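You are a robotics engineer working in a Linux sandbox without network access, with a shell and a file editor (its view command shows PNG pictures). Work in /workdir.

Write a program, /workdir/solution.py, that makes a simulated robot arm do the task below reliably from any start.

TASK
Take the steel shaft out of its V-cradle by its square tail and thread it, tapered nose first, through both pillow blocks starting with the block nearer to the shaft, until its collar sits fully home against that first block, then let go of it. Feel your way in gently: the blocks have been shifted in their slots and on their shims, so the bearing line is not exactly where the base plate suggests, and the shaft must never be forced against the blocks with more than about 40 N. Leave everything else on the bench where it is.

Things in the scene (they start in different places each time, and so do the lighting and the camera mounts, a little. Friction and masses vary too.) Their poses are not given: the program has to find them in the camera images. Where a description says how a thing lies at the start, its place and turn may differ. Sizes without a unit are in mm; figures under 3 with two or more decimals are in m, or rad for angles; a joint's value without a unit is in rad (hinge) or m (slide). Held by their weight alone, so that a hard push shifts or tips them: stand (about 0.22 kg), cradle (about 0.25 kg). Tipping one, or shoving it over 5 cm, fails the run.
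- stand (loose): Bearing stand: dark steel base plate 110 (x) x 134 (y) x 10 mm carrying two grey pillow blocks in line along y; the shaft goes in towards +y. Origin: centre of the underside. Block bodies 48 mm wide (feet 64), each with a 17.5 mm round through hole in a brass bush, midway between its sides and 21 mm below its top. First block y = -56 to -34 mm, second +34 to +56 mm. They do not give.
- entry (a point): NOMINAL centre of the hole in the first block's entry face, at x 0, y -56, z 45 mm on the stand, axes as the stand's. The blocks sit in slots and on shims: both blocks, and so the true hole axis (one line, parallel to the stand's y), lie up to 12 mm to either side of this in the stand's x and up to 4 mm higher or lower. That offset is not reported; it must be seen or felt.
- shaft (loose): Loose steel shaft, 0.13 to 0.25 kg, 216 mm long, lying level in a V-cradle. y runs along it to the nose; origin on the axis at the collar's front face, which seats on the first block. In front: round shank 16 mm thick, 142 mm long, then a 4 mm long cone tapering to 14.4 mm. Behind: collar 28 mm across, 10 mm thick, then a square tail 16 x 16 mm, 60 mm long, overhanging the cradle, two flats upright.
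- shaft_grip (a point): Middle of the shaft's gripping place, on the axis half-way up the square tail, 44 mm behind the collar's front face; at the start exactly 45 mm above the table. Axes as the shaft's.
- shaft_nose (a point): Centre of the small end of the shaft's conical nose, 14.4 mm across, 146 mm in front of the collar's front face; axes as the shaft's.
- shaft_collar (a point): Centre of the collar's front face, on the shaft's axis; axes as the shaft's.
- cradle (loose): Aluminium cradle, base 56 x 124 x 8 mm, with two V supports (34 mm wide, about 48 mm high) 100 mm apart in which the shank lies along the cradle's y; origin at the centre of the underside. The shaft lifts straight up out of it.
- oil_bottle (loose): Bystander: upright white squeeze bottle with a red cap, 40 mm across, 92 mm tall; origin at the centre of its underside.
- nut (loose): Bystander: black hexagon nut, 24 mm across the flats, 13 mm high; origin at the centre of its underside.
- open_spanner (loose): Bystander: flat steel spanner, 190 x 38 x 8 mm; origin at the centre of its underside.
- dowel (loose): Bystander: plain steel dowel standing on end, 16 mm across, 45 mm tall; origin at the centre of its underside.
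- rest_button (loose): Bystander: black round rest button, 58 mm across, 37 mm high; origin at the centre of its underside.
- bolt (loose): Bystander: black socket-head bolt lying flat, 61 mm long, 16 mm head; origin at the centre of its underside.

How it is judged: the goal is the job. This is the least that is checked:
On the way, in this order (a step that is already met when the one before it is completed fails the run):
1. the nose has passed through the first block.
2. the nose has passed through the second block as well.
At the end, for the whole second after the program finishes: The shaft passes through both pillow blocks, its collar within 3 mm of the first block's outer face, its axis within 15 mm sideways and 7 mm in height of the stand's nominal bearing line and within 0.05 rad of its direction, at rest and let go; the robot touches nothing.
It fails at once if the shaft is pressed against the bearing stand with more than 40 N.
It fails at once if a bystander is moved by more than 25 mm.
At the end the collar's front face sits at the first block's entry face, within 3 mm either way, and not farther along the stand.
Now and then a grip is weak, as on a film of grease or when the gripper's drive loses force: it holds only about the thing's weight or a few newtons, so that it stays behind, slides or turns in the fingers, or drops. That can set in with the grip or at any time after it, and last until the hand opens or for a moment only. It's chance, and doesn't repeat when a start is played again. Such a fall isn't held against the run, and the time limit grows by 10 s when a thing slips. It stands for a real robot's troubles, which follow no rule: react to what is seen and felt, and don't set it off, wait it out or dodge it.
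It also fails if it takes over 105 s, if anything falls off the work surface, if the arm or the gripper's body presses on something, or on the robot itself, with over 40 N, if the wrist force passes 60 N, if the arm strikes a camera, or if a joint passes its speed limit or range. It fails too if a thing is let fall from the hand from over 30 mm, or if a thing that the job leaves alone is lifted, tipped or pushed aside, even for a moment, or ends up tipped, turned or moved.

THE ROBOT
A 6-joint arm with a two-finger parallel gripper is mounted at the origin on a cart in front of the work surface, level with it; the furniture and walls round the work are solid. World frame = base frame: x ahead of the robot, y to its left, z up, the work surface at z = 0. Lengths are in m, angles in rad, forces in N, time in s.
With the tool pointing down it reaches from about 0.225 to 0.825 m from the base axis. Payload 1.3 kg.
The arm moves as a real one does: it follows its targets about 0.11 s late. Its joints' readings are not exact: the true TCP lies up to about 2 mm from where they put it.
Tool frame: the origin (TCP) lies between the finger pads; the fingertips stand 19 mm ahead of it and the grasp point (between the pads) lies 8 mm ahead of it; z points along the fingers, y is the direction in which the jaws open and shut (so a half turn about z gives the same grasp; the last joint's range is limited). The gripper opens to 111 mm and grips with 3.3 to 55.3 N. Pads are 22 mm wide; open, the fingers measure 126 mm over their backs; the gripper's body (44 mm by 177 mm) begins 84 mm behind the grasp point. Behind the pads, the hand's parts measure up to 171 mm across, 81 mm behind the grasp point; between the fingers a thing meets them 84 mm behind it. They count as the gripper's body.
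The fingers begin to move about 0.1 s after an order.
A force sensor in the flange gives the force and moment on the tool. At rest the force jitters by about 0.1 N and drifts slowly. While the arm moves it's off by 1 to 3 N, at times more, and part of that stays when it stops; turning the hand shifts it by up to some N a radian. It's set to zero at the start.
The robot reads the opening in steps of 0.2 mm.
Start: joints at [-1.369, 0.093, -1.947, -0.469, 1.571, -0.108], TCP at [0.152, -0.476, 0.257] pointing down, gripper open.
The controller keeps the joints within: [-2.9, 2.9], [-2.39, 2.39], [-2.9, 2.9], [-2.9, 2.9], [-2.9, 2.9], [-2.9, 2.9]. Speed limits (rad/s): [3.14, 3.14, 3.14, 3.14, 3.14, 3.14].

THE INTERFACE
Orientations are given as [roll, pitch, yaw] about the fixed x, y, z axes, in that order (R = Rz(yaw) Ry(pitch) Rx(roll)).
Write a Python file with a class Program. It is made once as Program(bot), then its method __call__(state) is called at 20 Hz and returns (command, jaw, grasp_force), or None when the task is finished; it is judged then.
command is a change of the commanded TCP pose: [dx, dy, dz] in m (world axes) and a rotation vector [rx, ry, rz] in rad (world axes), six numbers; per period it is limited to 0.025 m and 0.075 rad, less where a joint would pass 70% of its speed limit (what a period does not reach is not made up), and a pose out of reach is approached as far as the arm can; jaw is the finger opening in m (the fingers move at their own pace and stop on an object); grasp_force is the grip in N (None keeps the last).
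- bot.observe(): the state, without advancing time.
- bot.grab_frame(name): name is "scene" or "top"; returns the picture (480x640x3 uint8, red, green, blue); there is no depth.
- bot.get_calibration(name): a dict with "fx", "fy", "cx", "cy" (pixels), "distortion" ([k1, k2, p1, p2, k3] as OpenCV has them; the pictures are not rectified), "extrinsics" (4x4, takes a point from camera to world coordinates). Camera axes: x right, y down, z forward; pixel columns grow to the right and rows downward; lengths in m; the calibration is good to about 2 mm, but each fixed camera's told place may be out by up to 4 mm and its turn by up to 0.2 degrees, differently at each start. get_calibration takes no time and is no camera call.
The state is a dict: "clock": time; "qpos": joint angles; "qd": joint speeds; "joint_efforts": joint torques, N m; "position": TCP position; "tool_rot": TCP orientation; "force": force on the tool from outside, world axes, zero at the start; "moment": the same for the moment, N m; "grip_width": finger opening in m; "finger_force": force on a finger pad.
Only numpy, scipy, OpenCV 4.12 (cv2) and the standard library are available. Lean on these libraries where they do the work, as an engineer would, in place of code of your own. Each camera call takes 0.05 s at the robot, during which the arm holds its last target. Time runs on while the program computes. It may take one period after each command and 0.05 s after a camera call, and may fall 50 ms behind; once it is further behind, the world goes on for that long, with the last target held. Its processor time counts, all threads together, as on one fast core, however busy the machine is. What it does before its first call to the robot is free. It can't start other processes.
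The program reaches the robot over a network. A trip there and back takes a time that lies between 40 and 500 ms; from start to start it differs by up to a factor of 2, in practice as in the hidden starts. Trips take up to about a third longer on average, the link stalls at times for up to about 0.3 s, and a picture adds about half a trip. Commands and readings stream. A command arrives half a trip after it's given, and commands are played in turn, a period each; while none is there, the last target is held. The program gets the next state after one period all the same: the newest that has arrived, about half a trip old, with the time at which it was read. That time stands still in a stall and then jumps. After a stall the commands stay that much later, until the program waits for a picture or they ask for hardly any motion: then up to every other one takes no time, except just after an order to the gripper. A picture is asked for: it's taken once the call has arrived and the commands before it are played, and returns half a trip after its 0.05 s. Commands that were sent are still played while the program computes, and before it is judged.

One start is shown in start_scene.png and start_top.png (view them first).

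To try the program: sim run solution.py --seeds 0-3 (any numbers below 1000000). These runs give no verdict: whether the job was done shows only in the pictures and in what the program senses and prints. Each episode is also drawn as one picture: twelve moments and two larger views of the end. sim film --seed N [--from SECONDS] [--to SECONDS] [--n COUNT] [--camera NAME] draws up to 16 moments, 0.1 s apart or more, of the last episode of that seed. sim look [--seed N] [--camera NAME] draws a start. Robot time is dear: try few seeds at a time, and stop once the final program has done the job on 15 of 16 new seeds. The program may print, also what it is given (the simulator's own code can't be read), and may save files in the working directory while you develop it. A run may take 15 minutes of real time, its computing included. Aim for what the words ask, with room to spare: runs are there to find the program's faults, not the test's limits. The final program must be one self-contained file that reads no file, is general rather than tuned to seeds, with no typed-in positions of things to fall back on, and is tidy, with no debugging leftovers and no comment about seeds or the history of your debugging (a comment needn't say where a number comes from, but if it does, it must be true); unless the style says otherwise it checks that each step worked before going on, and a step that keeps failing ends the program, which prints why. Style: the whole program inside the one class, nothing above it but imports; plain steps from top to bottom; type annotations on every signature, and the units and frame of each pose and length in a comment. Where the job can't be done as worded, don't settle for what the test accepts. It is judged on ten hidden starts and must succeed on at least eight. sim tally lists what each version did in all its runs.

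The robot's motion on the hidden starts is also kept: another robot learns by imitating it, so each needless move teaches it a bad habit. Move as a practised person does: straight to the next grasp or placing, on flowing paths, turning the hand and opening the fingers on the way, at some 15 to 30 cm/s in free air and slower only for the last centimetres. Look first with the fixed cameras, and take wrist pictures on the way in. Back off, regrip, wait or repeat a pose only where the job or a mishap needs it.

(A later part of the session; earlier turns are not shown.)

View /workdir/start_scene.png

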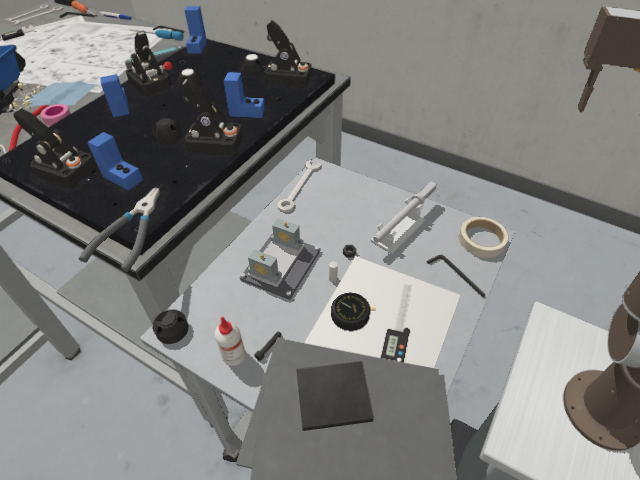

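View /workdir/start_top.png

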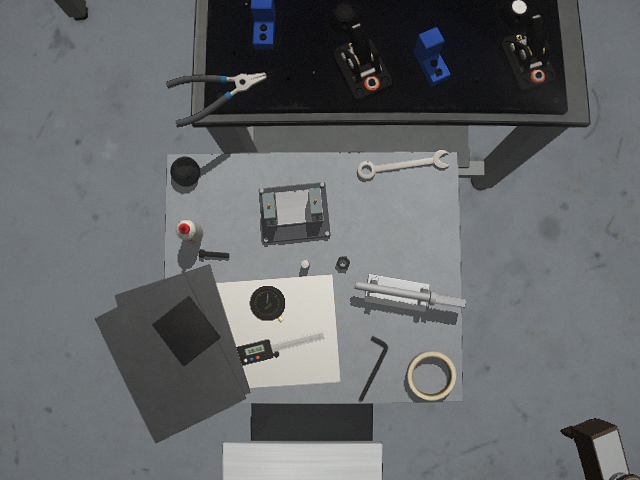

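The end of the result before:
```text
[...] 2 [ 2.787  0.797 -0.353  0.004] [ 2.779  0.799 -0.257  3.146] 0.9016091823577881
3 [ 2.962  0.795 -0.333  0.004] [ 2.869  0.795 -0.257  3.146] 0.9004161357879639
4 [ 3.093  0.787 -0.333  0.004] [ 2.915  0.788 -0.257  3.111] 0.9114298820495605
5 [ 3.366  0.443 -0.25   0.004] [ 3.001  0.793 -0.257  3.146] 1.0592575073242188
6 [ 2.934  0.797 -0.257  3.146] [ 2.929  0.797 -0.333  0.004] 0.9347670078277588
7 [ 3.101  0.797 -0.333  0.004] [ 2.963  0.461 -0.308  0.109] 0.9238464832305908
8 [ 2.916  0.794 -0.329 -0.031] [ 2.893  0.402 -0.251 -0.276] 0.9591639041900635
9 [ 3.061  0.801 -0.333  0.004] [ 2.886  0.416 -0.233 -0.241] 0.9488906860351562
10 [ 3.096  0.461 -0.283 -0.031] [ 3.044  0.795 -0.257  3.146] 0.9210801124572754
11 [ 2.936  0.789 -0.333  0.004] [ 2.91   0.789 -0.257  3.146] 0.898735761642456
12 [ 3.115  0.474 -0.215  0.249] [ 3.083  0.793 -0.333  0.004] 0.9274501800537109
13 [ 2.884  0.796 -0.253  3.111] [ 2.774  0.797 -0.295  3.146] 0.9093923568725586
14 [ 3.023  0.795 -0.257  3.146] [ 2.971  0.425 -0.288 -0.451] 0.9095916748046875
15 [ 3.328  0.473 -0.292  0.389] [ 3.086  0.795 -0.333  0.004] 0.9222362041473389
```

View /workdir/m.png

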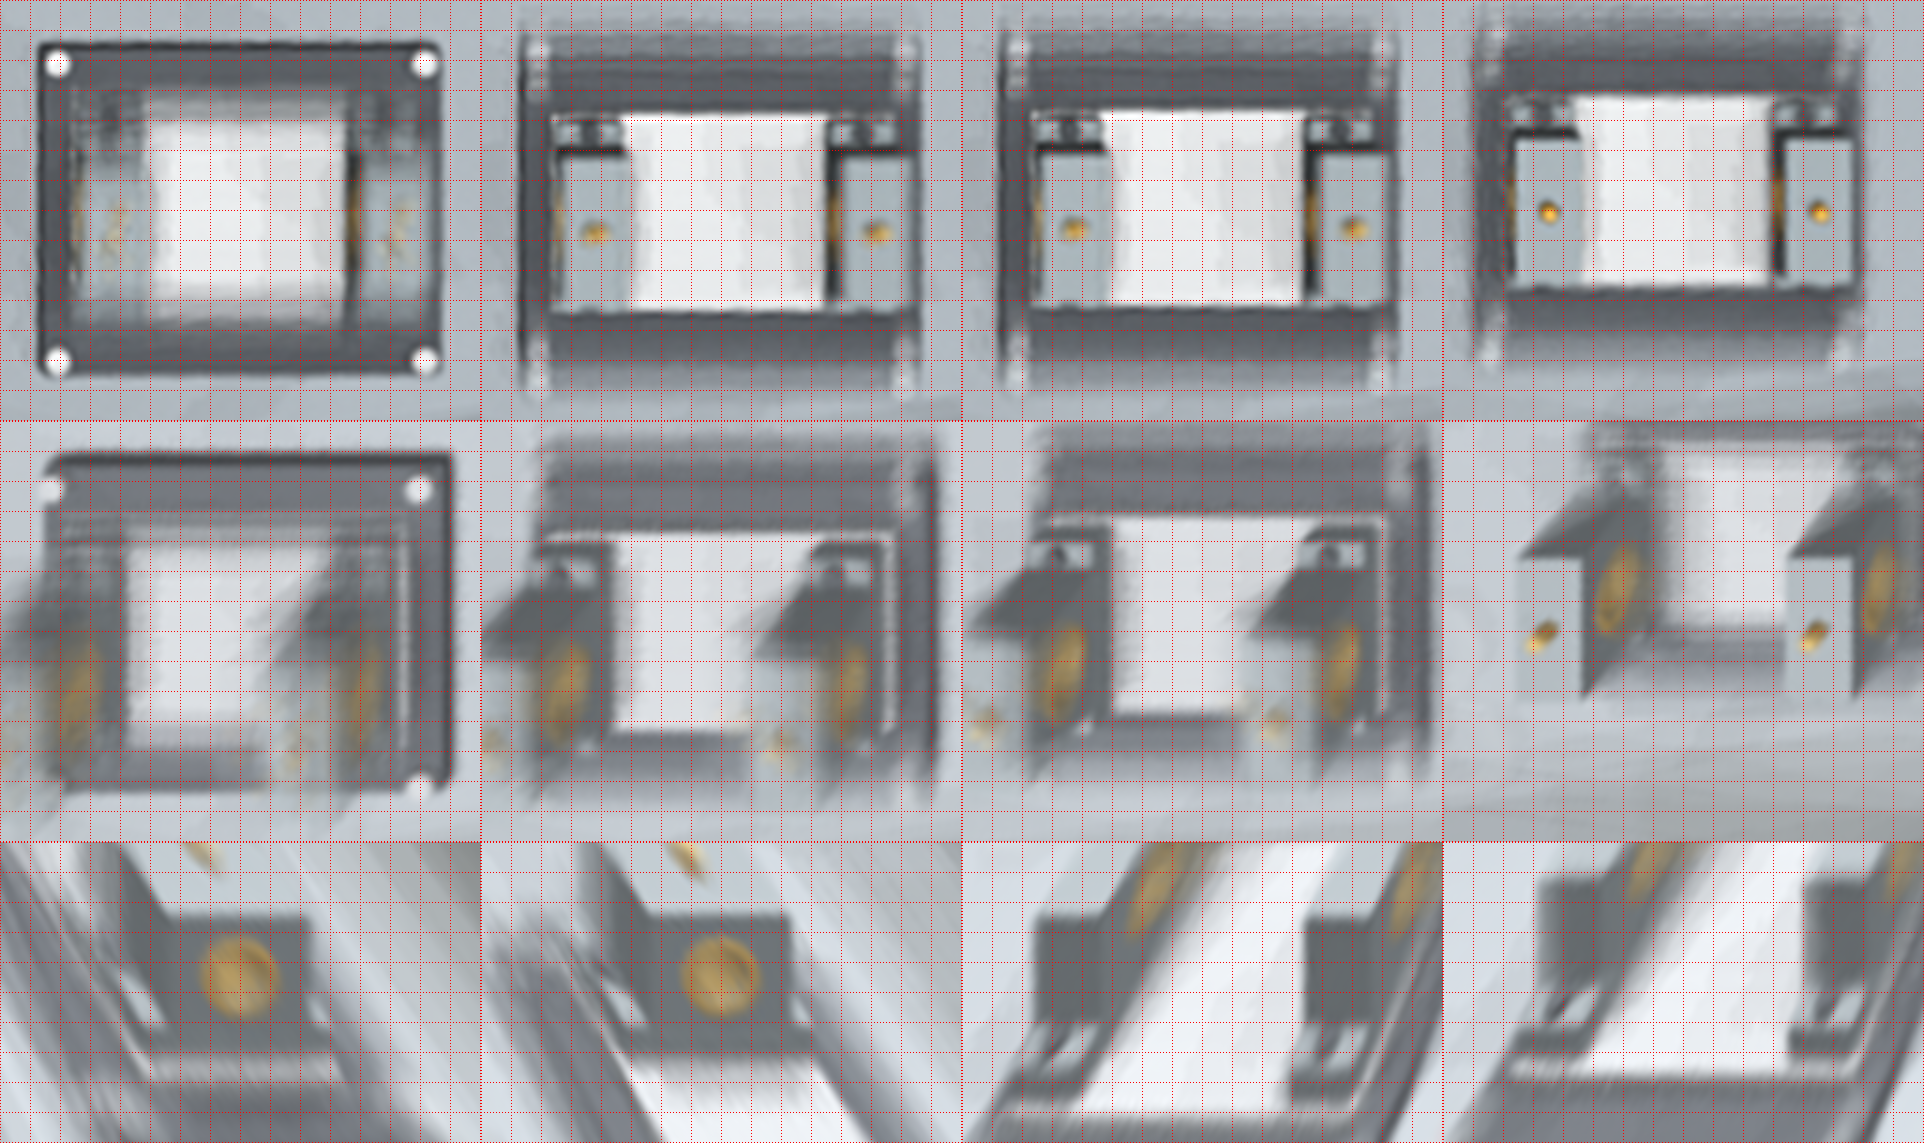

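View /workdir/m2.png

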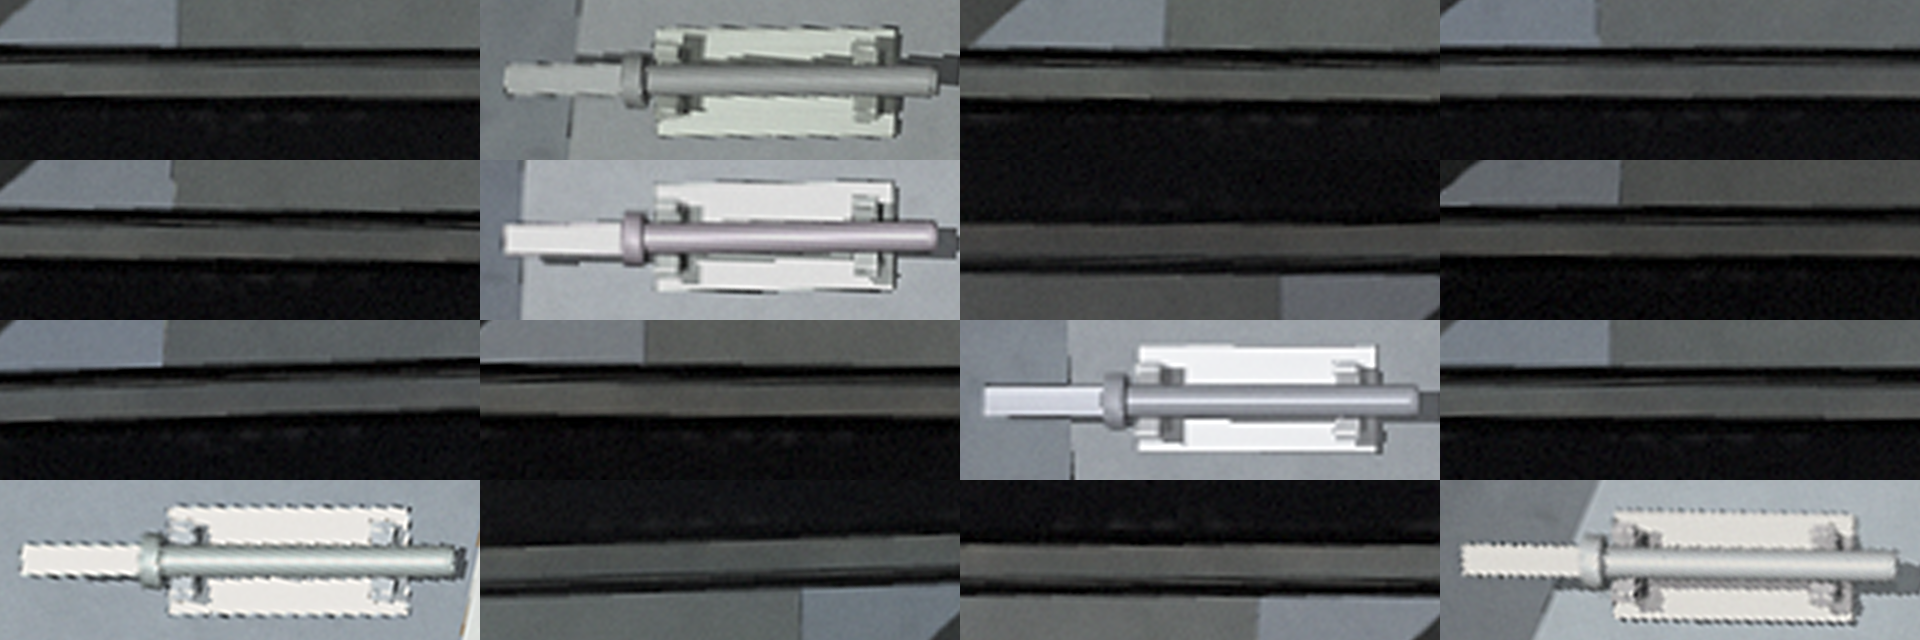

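```bash
cd /workdir; cat > exp1.py <<'E'
import numpy as np, pickle
from scipy.spatial.transform import Rotation as Rot
class Program:
    def __init__(s, bot):
        s.bot=bot; s.g=s.run(); s.log=[]; s.pics=[]; s.jaw=.111; s.f=55.; s.tag=''
    def __call__(s, st):
        s.st=st
        try: c=next(s.g)
        except StopIteration:
            pickle.dump((s.log,s.pics),open('/workdir/data/exp1.pk','wb')); return None
        s.log.append(dict(st,cp=s.p.copy(),cr=s.R.as_rotvec(),tag=s.tag,jaw=s.jaw))
        return c,s.jaw,s.f
    def step(s,p,R):
        c=np.r_[p-s.p,(R*s.R.inv()).as_rotvec()]; s.p=p; s.R=R; return c
    def go(s,p,R,T,lin=False):
        p0,R0=s.p.copy(),s.R; w=(R*R0.inv()).as_rotvec(); n=max(1,int(T*20))
        for i in range(1,n+1):
            u=i/n
            if not lin: u=u**3*(10-15*u+6*u*u)
            yield s.step(p0+u*(p-p0),Rot.from_rotvec(u*w)*R0)
    def wait(s,T):
        for i in range(int(T*20)): yield np.zeros(6)
    def pic(s):
        s.pics.append((s.tag,s.bot.grab_frame('top'),s.bot.grab_frame('scene'),s.bot.observe()))
    def run(s):
        s.p=np.array(s.st['position']); s.R=Rot.from_euler('xyz',s.st['tool_rot'])
        ori=lambda a:Rot.from_euler('xyz',[np.pi,0,a-np.pi/2])
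        ax=lambda a:np.array([-np.sin(a),np.cos(a),0]); Z=np.array([0,0,1.])
        a=-0.006; g=np.array([.4435,-.249,.053])-.044*ax(a)
        s.tag='approach'; s.jaw=.05
        yield from s.wait(.3)
        yield from s.go(g+.06*Z,ori(a),2); yield from s.wait(1); s.pic()
        s.tag='down'; yield from s.go(g,ori(a),1); yield from s.wait(1); s.pic()
        s.tag='close'; s.jaw=0; yield from s.wait(1.5); s.pic()
        s.tag='lift'; yield from s.go(g+.05*Z,ori(a),1); yield from s.wait(1); s.pic()
        b=-.087; e=np.array([.623,.0037,.053])+Rot.from_euler('z',b).apply([-.009,-.056,-.001])-.19*ax(b); X=np.cross(ax(b),Z)
        s.tag='carry'; yield from s.go(e-.04*ax(b)+.04*Z,ori(b),1.5)
        yield from s.go(e-.04*ax(b),ori(b),.8); yield from s.wait(1); s.pic()
        s.tag='side'; yield from s.go(e-.03*ax(b)+.015*X,ori(b),.6); yield from s.wait(.5); s.pic()
        s.tag='push'; yield from s.go(e+.006*ax(b)+.015*X,ori(b),3,True); yield from s.wait(1); s.pic()
        s.tag='back'; yield from s.go(e-.02*ax(b)+.015*X,ori(b),1,True); yield from s.wait(.5)
        s.tag='over'; yield from s.go(e-.02*ax(b)+.012*X+.037*Z,ori(b),.7); yield from s.go(e+.025*ax(b)+.012*X+.037*Z,ori(b),1.5,True); yield from s.wait(.5); s.pic()
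        s.tag='touch'; yield from s.go(e+.025*ax(b)+.012*X+.025*Z,ori(b),3,True); yield from s.wait(.7); s.pic()
        s.tag='up'; yield from s.go(e+.025*ax(b)+.012*X+.037*Z,ori(b),2,True); yield from s.wait(.7); s.pic()
E
sim run exp1.py --seeds 5
cat > plot.py <<'E'
import numpy as np,cv2
def plot(t,panels,name='p.png',tags=None,W=1800,H=210):
    rows=[]
    cols=[(0,0,220),(0,150,0),(220,0,0),(0,0,0),(180,0,180)]
    for title,Y,*lim in panels:
        Y=np.array(Y,float).reshape(len(t),-1); im=np.full((H,W,3),255,np.uint8)
        lo,hi=lim[0] if lim else (np.nanmin(Y),np.nanmax(Y)+1e-9)
        x=(t-t[0])/(t[-1]-t[0])*(W-70)+60
        st=10**np.floor(np.log10((hi-lo)/2.5)); st*= 2 if (hi-lo)/st>10 else 1
        for v in np.arange(np.ceil(lo/st)*st,hi,st):
            y=int(H-8-(v-lo)/(hi-lo)*(H-16)); cv2.line(im,(60,y),(W,y),(225,225,225)); cv2.putText(im,'%.3g'%(round(v,9)),(2,y+4),0,.4,(0,0,0))
        for s in range(int(t[0])+1,int(t[-1])+1):
            xx=int(np.interp(s,t,x)); cv2.line(im,(xx,0),(xx,H),(235,235,235)); cv2.putText(im,str(s),(xx,H-2),0,.35,(90,90,90))
        if tags:
            for i in range(1,len(t)):
                if tags[i]!=tags[i-1]: cv2.line(im,(int(x[i]),0),(int(x[i]),H),(150,200,200)); cv2.putText(im,tags[i],(int(x[i]),24),0,.4,(0,100,100))
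        for k in range(Y.shape[1]):
            cv2.polylines(im,[np.c_[x,np.clip(H-8-(np.nan_to_num(Y[:,k])-lo)/(hi-lo)*(H-16),-5,H+5)].astype(np.int32)],False,cols[k],1,16)
        cv2.putText(im,title,(70,12),0,.5,(0,0,0)); im[-1]=0; rows.append(im)
    cv2.imwrite(name,np.vstack(rows))
E
cat > an1.py <<'E'
import pickle,numpy as np,cv2
from plot import plot
from scipy.spatial.transform import Rotation as Rot
L,P=pickle.load(open('data/exp1.pk','rb'))
A=lambda k:np.array([l[k] for l in L]); t=A('clock')
er=(Rot.from_euler('xyz',A('tool_rot'))*Rot.from_rotvec(A('cr')).inv()).as_rotvec()
plot(t,[('pos',A('position')),('err mm',(A('position')-A('cp'))*1000,(-8,8)),('rot err mrad',er*1000,(-25,25)),('F',A('force'),(-6,6)),('M',A('moment')),('grip',np.c_[A('grip_width')*1000,A('finger_force')]),('dt',np.gradient(t))],tags=list(A('tag')))
T=[np.vstack([p[1][100:380,200:520],p[2][100:380,200:520]])[...,::-1] for p in P]
cv2.imwrite('m.png',np.vstack([np.hstack(T[:5]),np.hstack(T[5:10])]))
E
python3 an1.py
```

View /workdir/p.png

View /workdir/m.png

```text
seed 5: ran (34.76 s, 0.06 s of it while the program computed)
  peaks (forces smoothed over 0.04 s; joint_speed as a share of its limit): {'wrist_N': 6.39, 'joint_speed': 0.37}
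seed 5 drawn, picture: /workdir/pics/film_17_5.png
1 run
```

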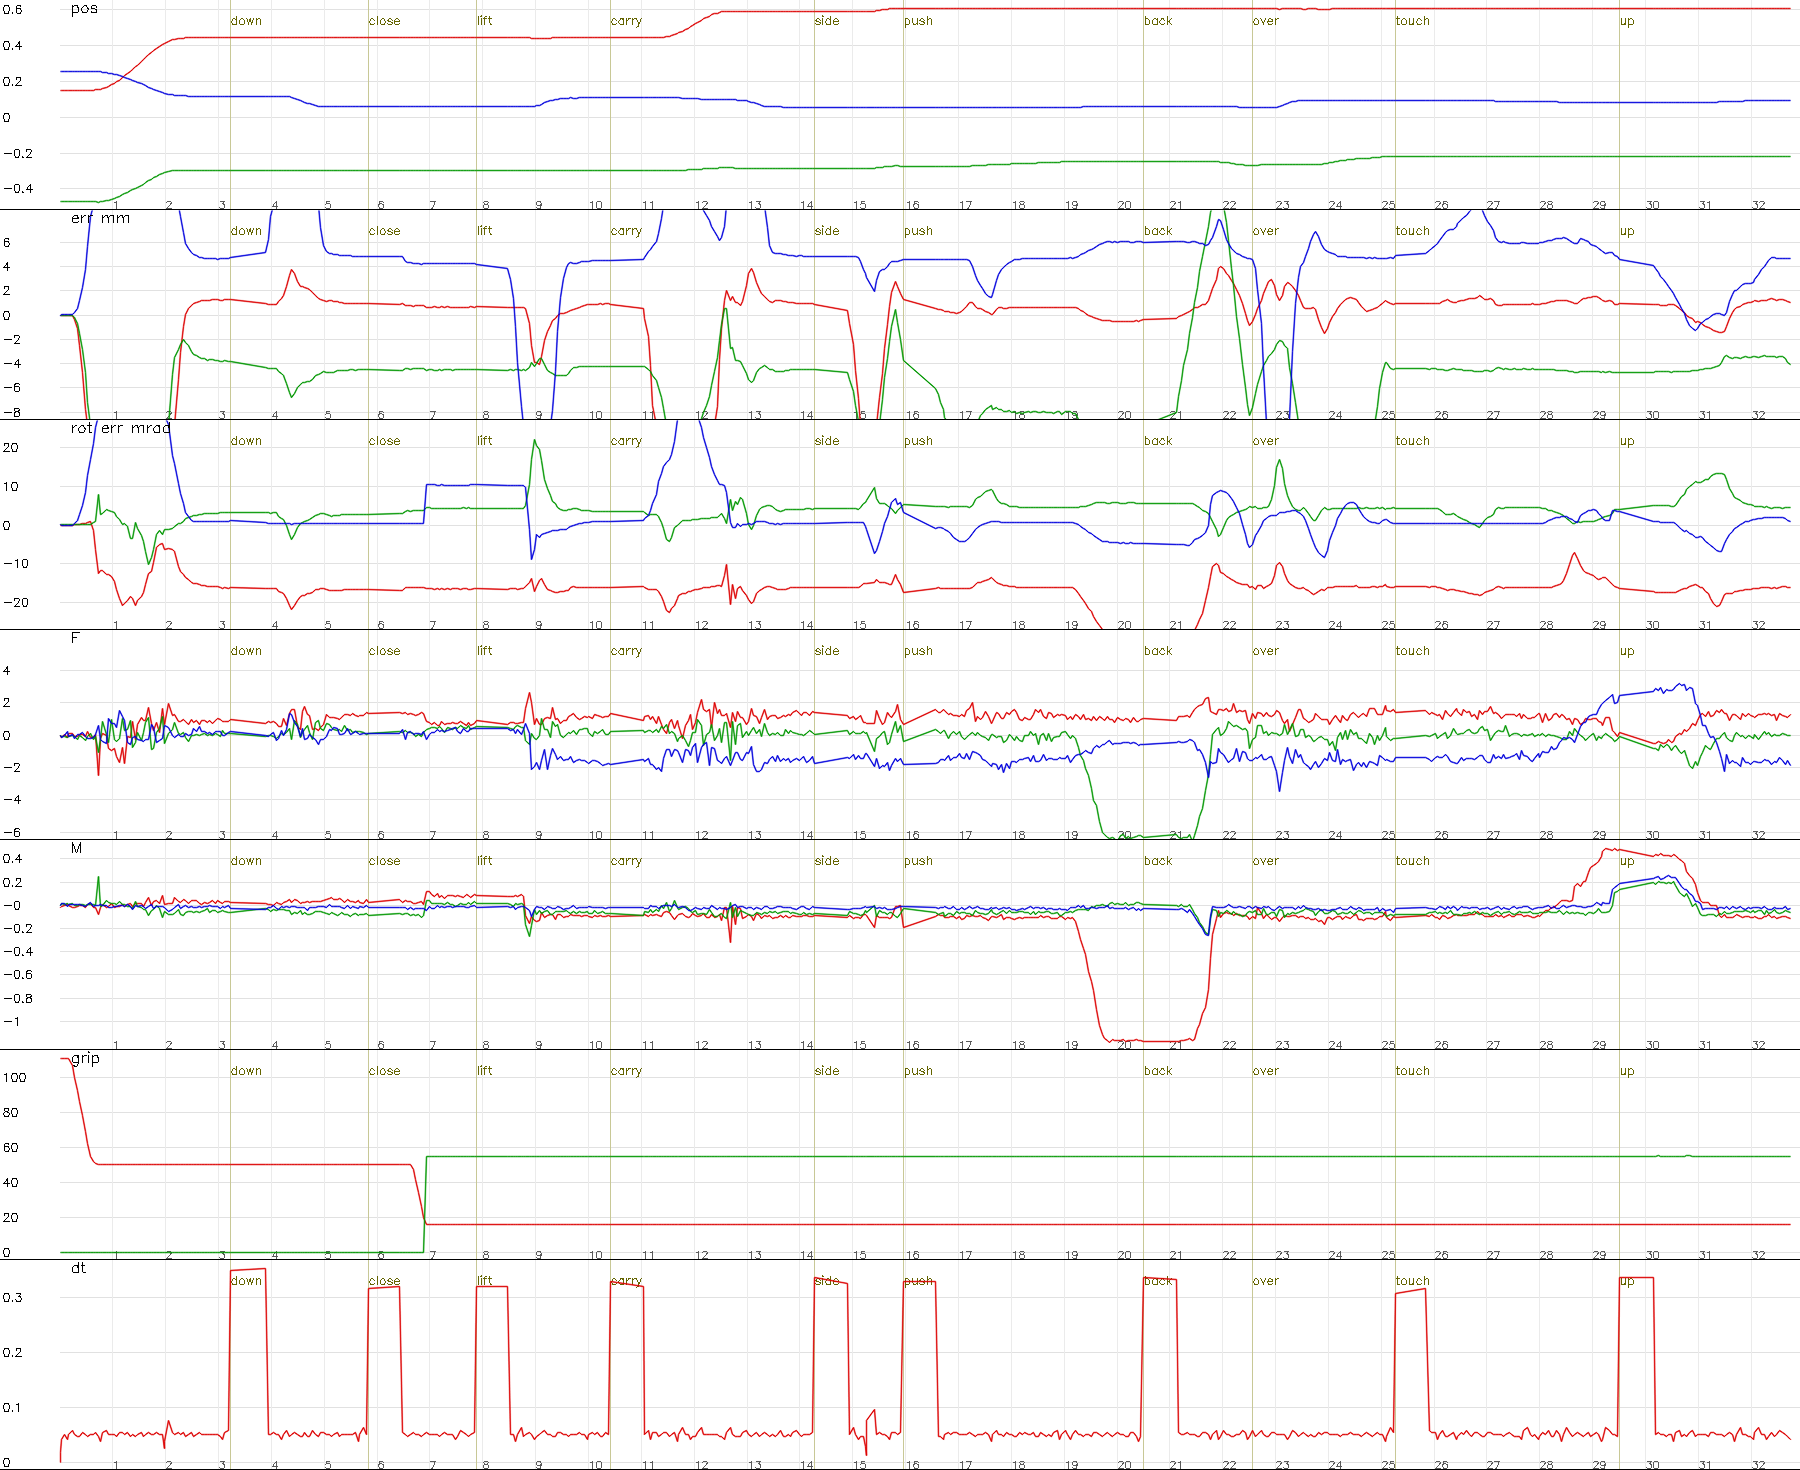

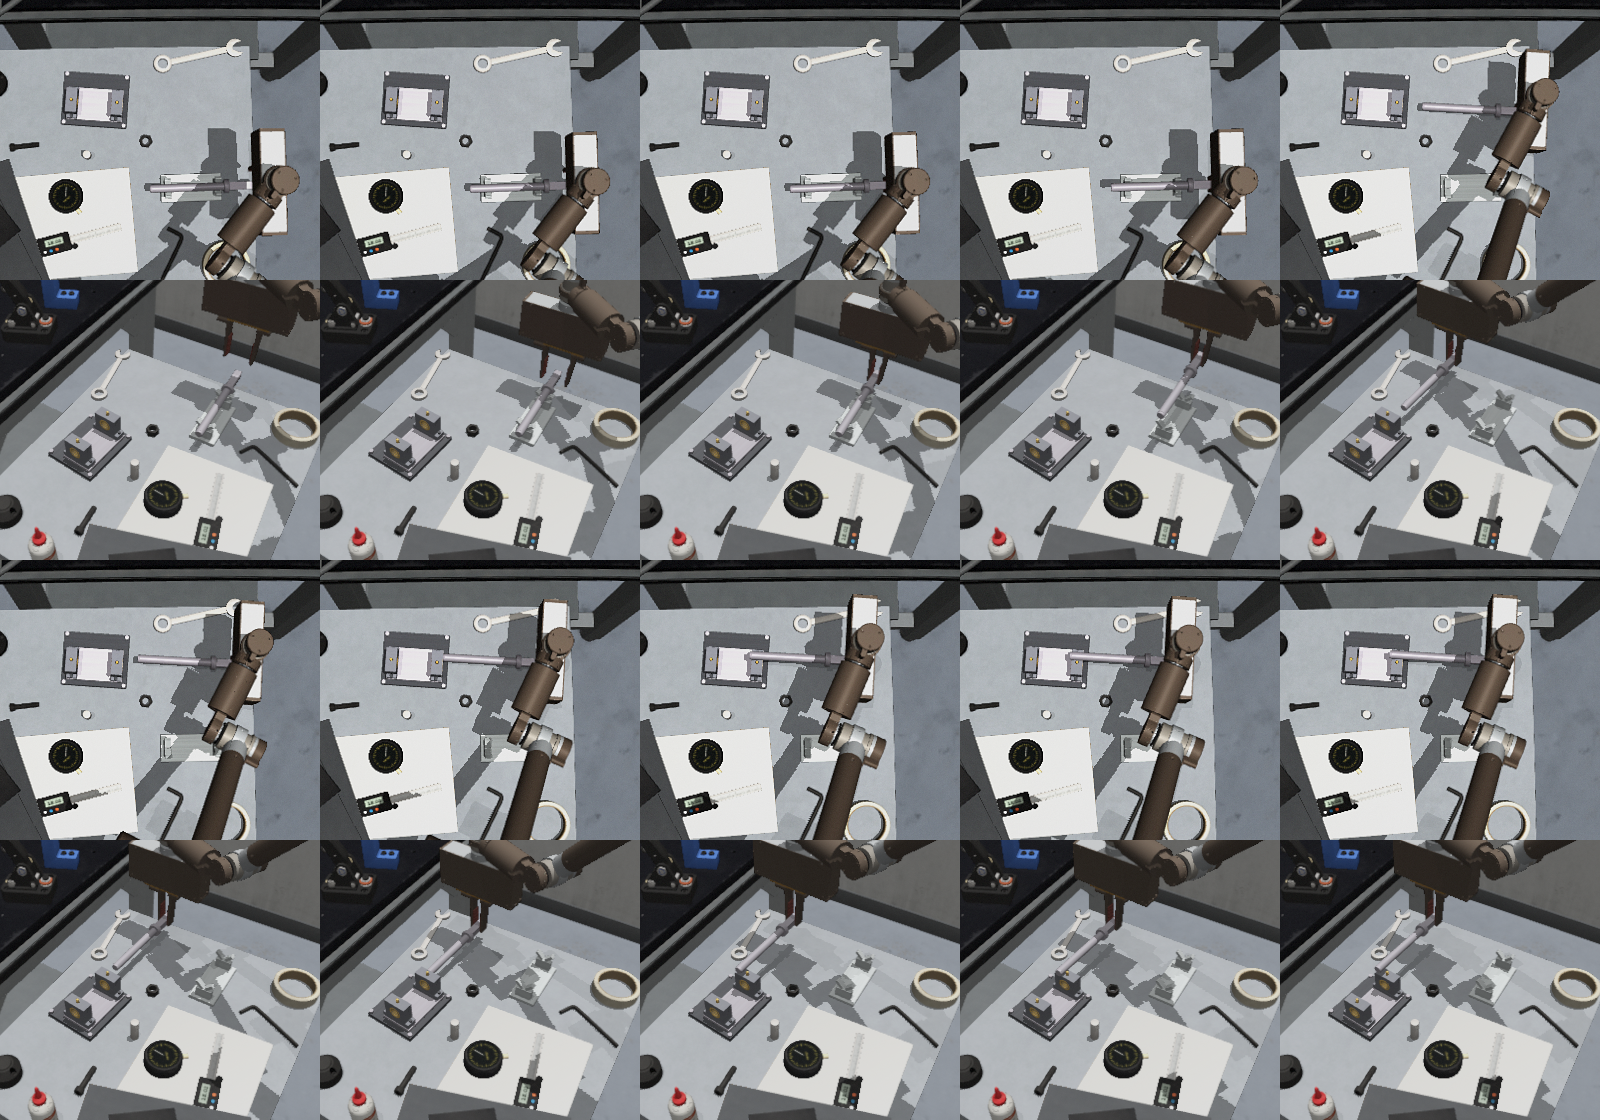

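```bash
cd /workdir; cat > kin.py <<'E'
import pickle,numpy as np
from scipy.spatial.transform import Rotation as Rot
from scipy.optimize import least_squares
np.set_printoptions(precision=4,suppress=True,linewidth=200)
L,P=pickle.load(open('data/exp1.pk','rb'))
A=lambda k:np.array([l[k] for l in L]); q=A('qpos'); p=A('position'); R=Rot.from_euler('xyz',A('tool_rot'))
print(q[::40]); 
def fk(x,q):
    w=x[:18].reshape(6,3); w=w/np.linalg.norm(w,axis=1)[:,None]; r=x[18:36].reshape(6,3)
    Rr=Rot.identity(len(q)); t=np.zeros((len(q),3))
    for i in range(6):
        Ri=Rot.from_rotvec(q[:,i:i+1]*w[i]); t=t+Rr.apply(r[i]-Ri.apply(r[i])); Rr=Rr*Ri
    return t+Rr.apply(x[36:39]),Rr*Rot.from_rotvec(x[39:42])
sel=np.r_[0:50,50:len(q):6]
best=None
rng=np.random.default_rng(0)
for k in range(12):
    s=rng.choice([-1,1],5)
    x0=np.r_[0,0,1, 0,s[0],0, 0,s[1],0, 0,s[2],0, 0,0,s[3], 0,s[4],0, np.array([[0,0,0],[0,0,.2],[0,0,.6],[0,0,1.],[0,.1,1.1],[0,.1,1.1]]).ravel(),0,.3,1.1,rng.normal(size=3)]
    def f(x):
        a,b=fk(x,q[sel]); return np.r_[(a-p[sel]).ravel(),.3*(b*R[sel].inv()).as_rotvec().ravel(),1e-4*(x-x0)[:39]]
    r=least_squares(f,x0,max_nfev=60)
    print(s,r.cost)
    if best is None or r.cost<best.cost: best=r
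print(best.x[:18].reshape(6,3),best.x[18:36].reshape(6,3),best.x[36:], np.abs(best.fun[:-39]).max())
np.save('data/kin.npy',best.x)
E
OMP_NUM_THREADS=1 python3 kin.py
```

View /workdir/pics/film_17_5.png

```text
[[-1.3692  0.0928 -1.9541 -0.4595  1.572  -0.1076]
 [-0.7637  0.3192 -2.1041 -0.8574  1.5694  0.7654]
 [-0.6852  0.4563 -2.0776 -0.9745  1.5562  0.8912]
 [-0.6852  0.5425 -2.1037 -1.0825  1.5553  0.8812]
 [-0.686   0.4244 -2.0713 -0.9324  1.5553  0.8914]
 [-0.5649  0.5852 -1.7927 -0.8146  1.5563  1.0674]
 [-0.5268  0.7221 -1.6978 -0.8536  1.5548  1.1306]
 [-0.4957  0.7399 -1.6632 -0.8339  1.5543  1.1632]
 [-0.4616  0.724  -1.6928 -0.85    1.5522  1.1965]
 [-0.466   0.7213 -1.6892 -0.8453  1.5625  1.1835]
 [-0.4859  0.6595 -1.6681 -0.7613  1.5543  1.1798]
 [-0.427   0.6419 -1.7086 -0.7843  1.5545  1.2304]
 [-0.4274  0.6578 -1.7129 -0.8036  1.556   1.2282]
 [-0.4273  0.6612 -1.7145 -0.8013  1.5521  1.2337]]
[ 1  1  1 -1 -1] 0.002771351889767377
[-1  1  1  1  1] 0.004569253390167561
[ 1 -1 -1  1  1] 0.0006044900585755771
[-1 -1  1 -1 -1] 0.005123468695290172
[-1  1  1  1 -1] 0.003672711277111412
[ 1 -1  1  1  1] 0.01486862776379437
[ 1  1  1  1 -1] 27.913925541136326
[-1  1 -1  1  1] 0.0028307411708516817
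[ 1 -1 -1  1 -1] 2.907504201894239e-05
[-1 -1  1 -1 -1] 0.002105338672804068
[ 1 -1  1 -1  1] 0.0001118092254895264
[ 1  1 -1  1 -1] 12.560398397479721
[[-0.0098  0.0088  1.2469]
 [-0.0205  1.1877 -0.0027]
 [ 0.0235 -1.1003 -0.0123]
 [-0.0392  1.5236  0.0194]
 [ 0.6288 -0.2013  0.8956]
 [ 0.3622 -1.0154  0.3104]] [[ 0.0051  0.0017 -0.0314]
 [ 0.0189  0.1628  0.2082]
 [ 0.0199  0.1256  0.6212]
 [ 0.0162  0.2537  0.9613]
 [ 0.027   0.0616  1.1447]
 [-0.0038  0.0008  1.1394]] [ 0.048  -0.1429  1.1874  1.3211 -0.291   0.9415] 0.001510674002327481
```

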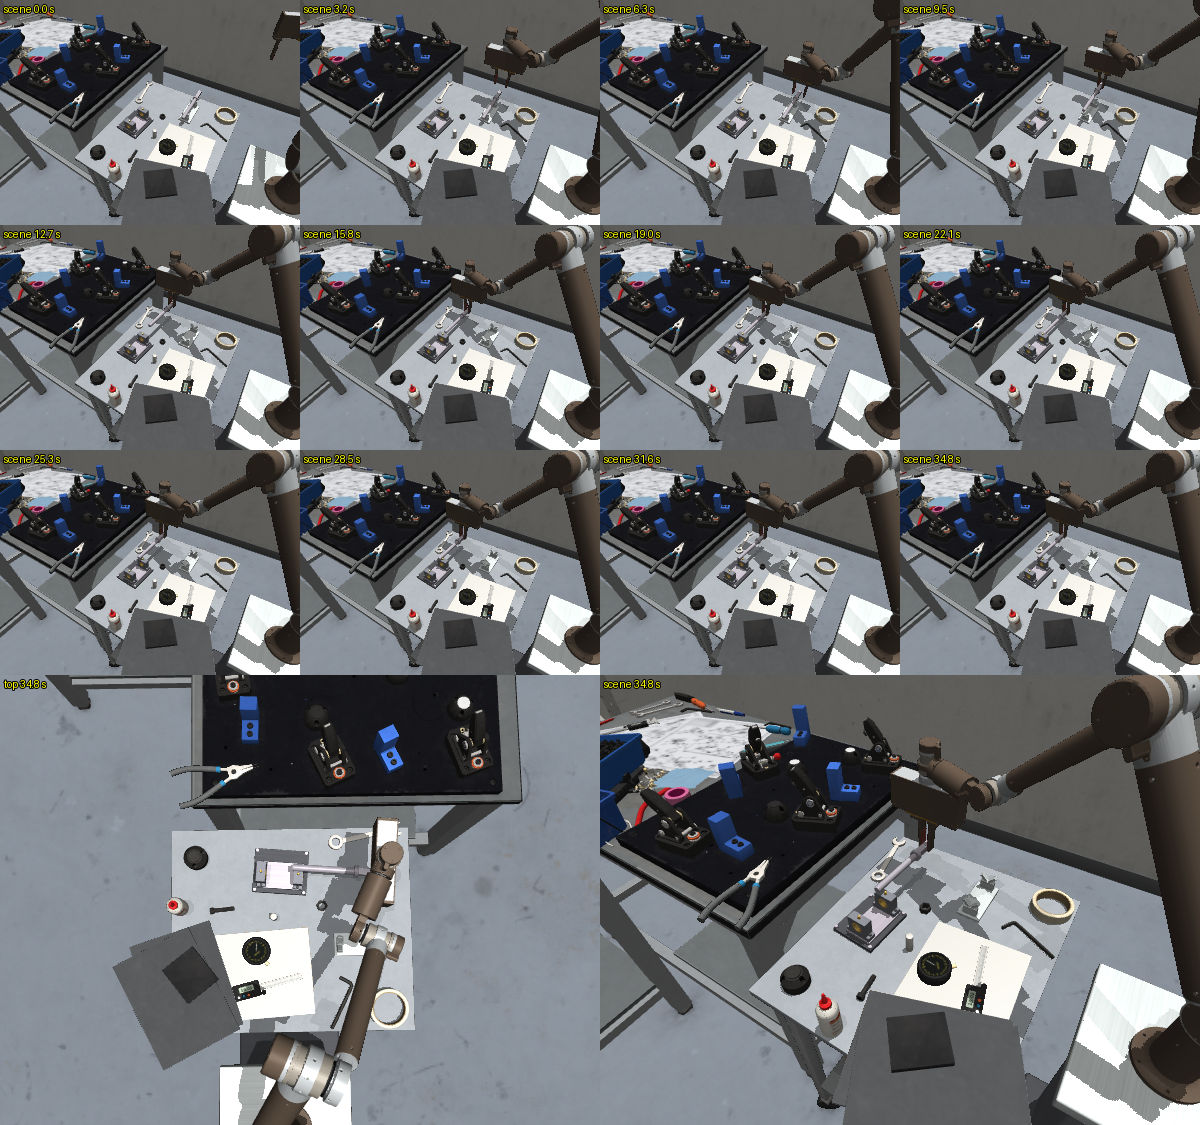

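```bash
cd /workdir; cat > kin.py <<'E'
import pickle,numpy as np
from scipy.spatial.transform import Rotation as Rot
from scipy.optimize import least_squares
from plot import plot
np.set_printoptions(precision=5,suppress=True,linewidth=200)
def fk(x,q):
    q=np.atleast_2d(q)
    a=q[:,1]; b=a-q[:,2]; c=b+q[:,3]
    R1=Rot.from_euler('z',q[:,0]); 
    R=R1*Rot.from_euler('y',c-np.pi/2)*Rot.from_euler('x',x[6]*(q[:,4]-np.pi/2))*Rot.from_euler('z',-q[:,5])*Rot.from_euler('x',np.pi)
    w=np.c_[x[0]*np.sin(a)+x[1]*np.sin(b)+x[2]*np.sin(c),np.full(len(q),x[3]),x[4]+x[0]*np.cos(a)+x[1]*np.cos(b)+x[2]*np.cos(c)]
    return R1.apply(w)+R.apply([0,0,x[5]]),R
def ik(x,p,R,q):
    q=q.copy()
    for _ in range(4):
        Q=np.vstack([q,q+1e-6*np.eye(6)]); a,b=fk(x,Q); e=np.c_[a-p,(b*R.inv()).as_rotvec()]
        q-=np.linalg.solve(((e[1:]-e[0])/1e-6).T,e[0])
    return q
if __name__=='__main__':
    L,P=pickle.load(open('data/exp1.pk','rb'))
    A=lambda k:np.array([l[k] for l in L]); q=A('qpos'); p=A('position'); R=Rot.from_euler('xyz',A('tool_rot')); t=A('clock')
    for sg in(1,-1):
        def f(x):
            a,b=fk(np.r_[x,sg],q); return np.r_[(a-p).ravel(),.3*(b*R.inv()).as_rotvec().ravel()]
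        r=least_squares(f,[.4,.4,.1,.1,.2,.3]); print(r.x,np.abs(r.fun).max(),r.fun.std())
        if np.abs(r.fun).max()<1e-3: x=np.r_[r.x,sg]
    np.save('data/kin.npy',x)
    q0=np.array([-1.369, 0.093, -1.947, -0.469, 1.571, -0.108]); p0,R0=fk(x,q0); print(p0,R0.as_euler('xyz'))
    cp=A('cp')-p[0]+p0; cr=Rot.from_rotvec(A('cr'))*R[0].inv()*R0[0]
    qc=[]
    for i in range(len(t)): q0=ik(x,cp[i],cr[i],q0); qc.append(q0)
    qc=np.array(qc); pickle.dump((t,q,qc,A('joint_efforts'),A('qd'),list(A('tag'))),open('data/j1.pk','wb'))
    qd=np.array([np.interp(t-.28,t,qc[:,k]) for k in range(6)]).T
    k=(t>14)
    plot(t[k],[('q%d: cmd, meas (mrad)'%(j+1),1000*np.c_[qd[k,j],q[k,j]]) for j in range(6)]+[('err123',1000*(q-qd)[k,:3],(-12,12)),('err456',1000*(q-qd)[k,3:],(-12,12))],tags=list(A('tag')[k]))
E
OMP_NUM_THREADS=1 python3 kin.py
```

View /workdir/p.png

```text
[0.41059 0.33732 0.15819 0.0537  0.20605 0.20485] 6.777495231702346e-11 1.1361118123829578e-11
[ 0.41094  0.33396  0.16117  0.05083 -0.0191  -0.01754] 0.014617105014713729 0.003961825222621787
[[ 0.15229 -0.47628  0.25746]] [[-3.14137  0.00018 -1.261  ]]
```

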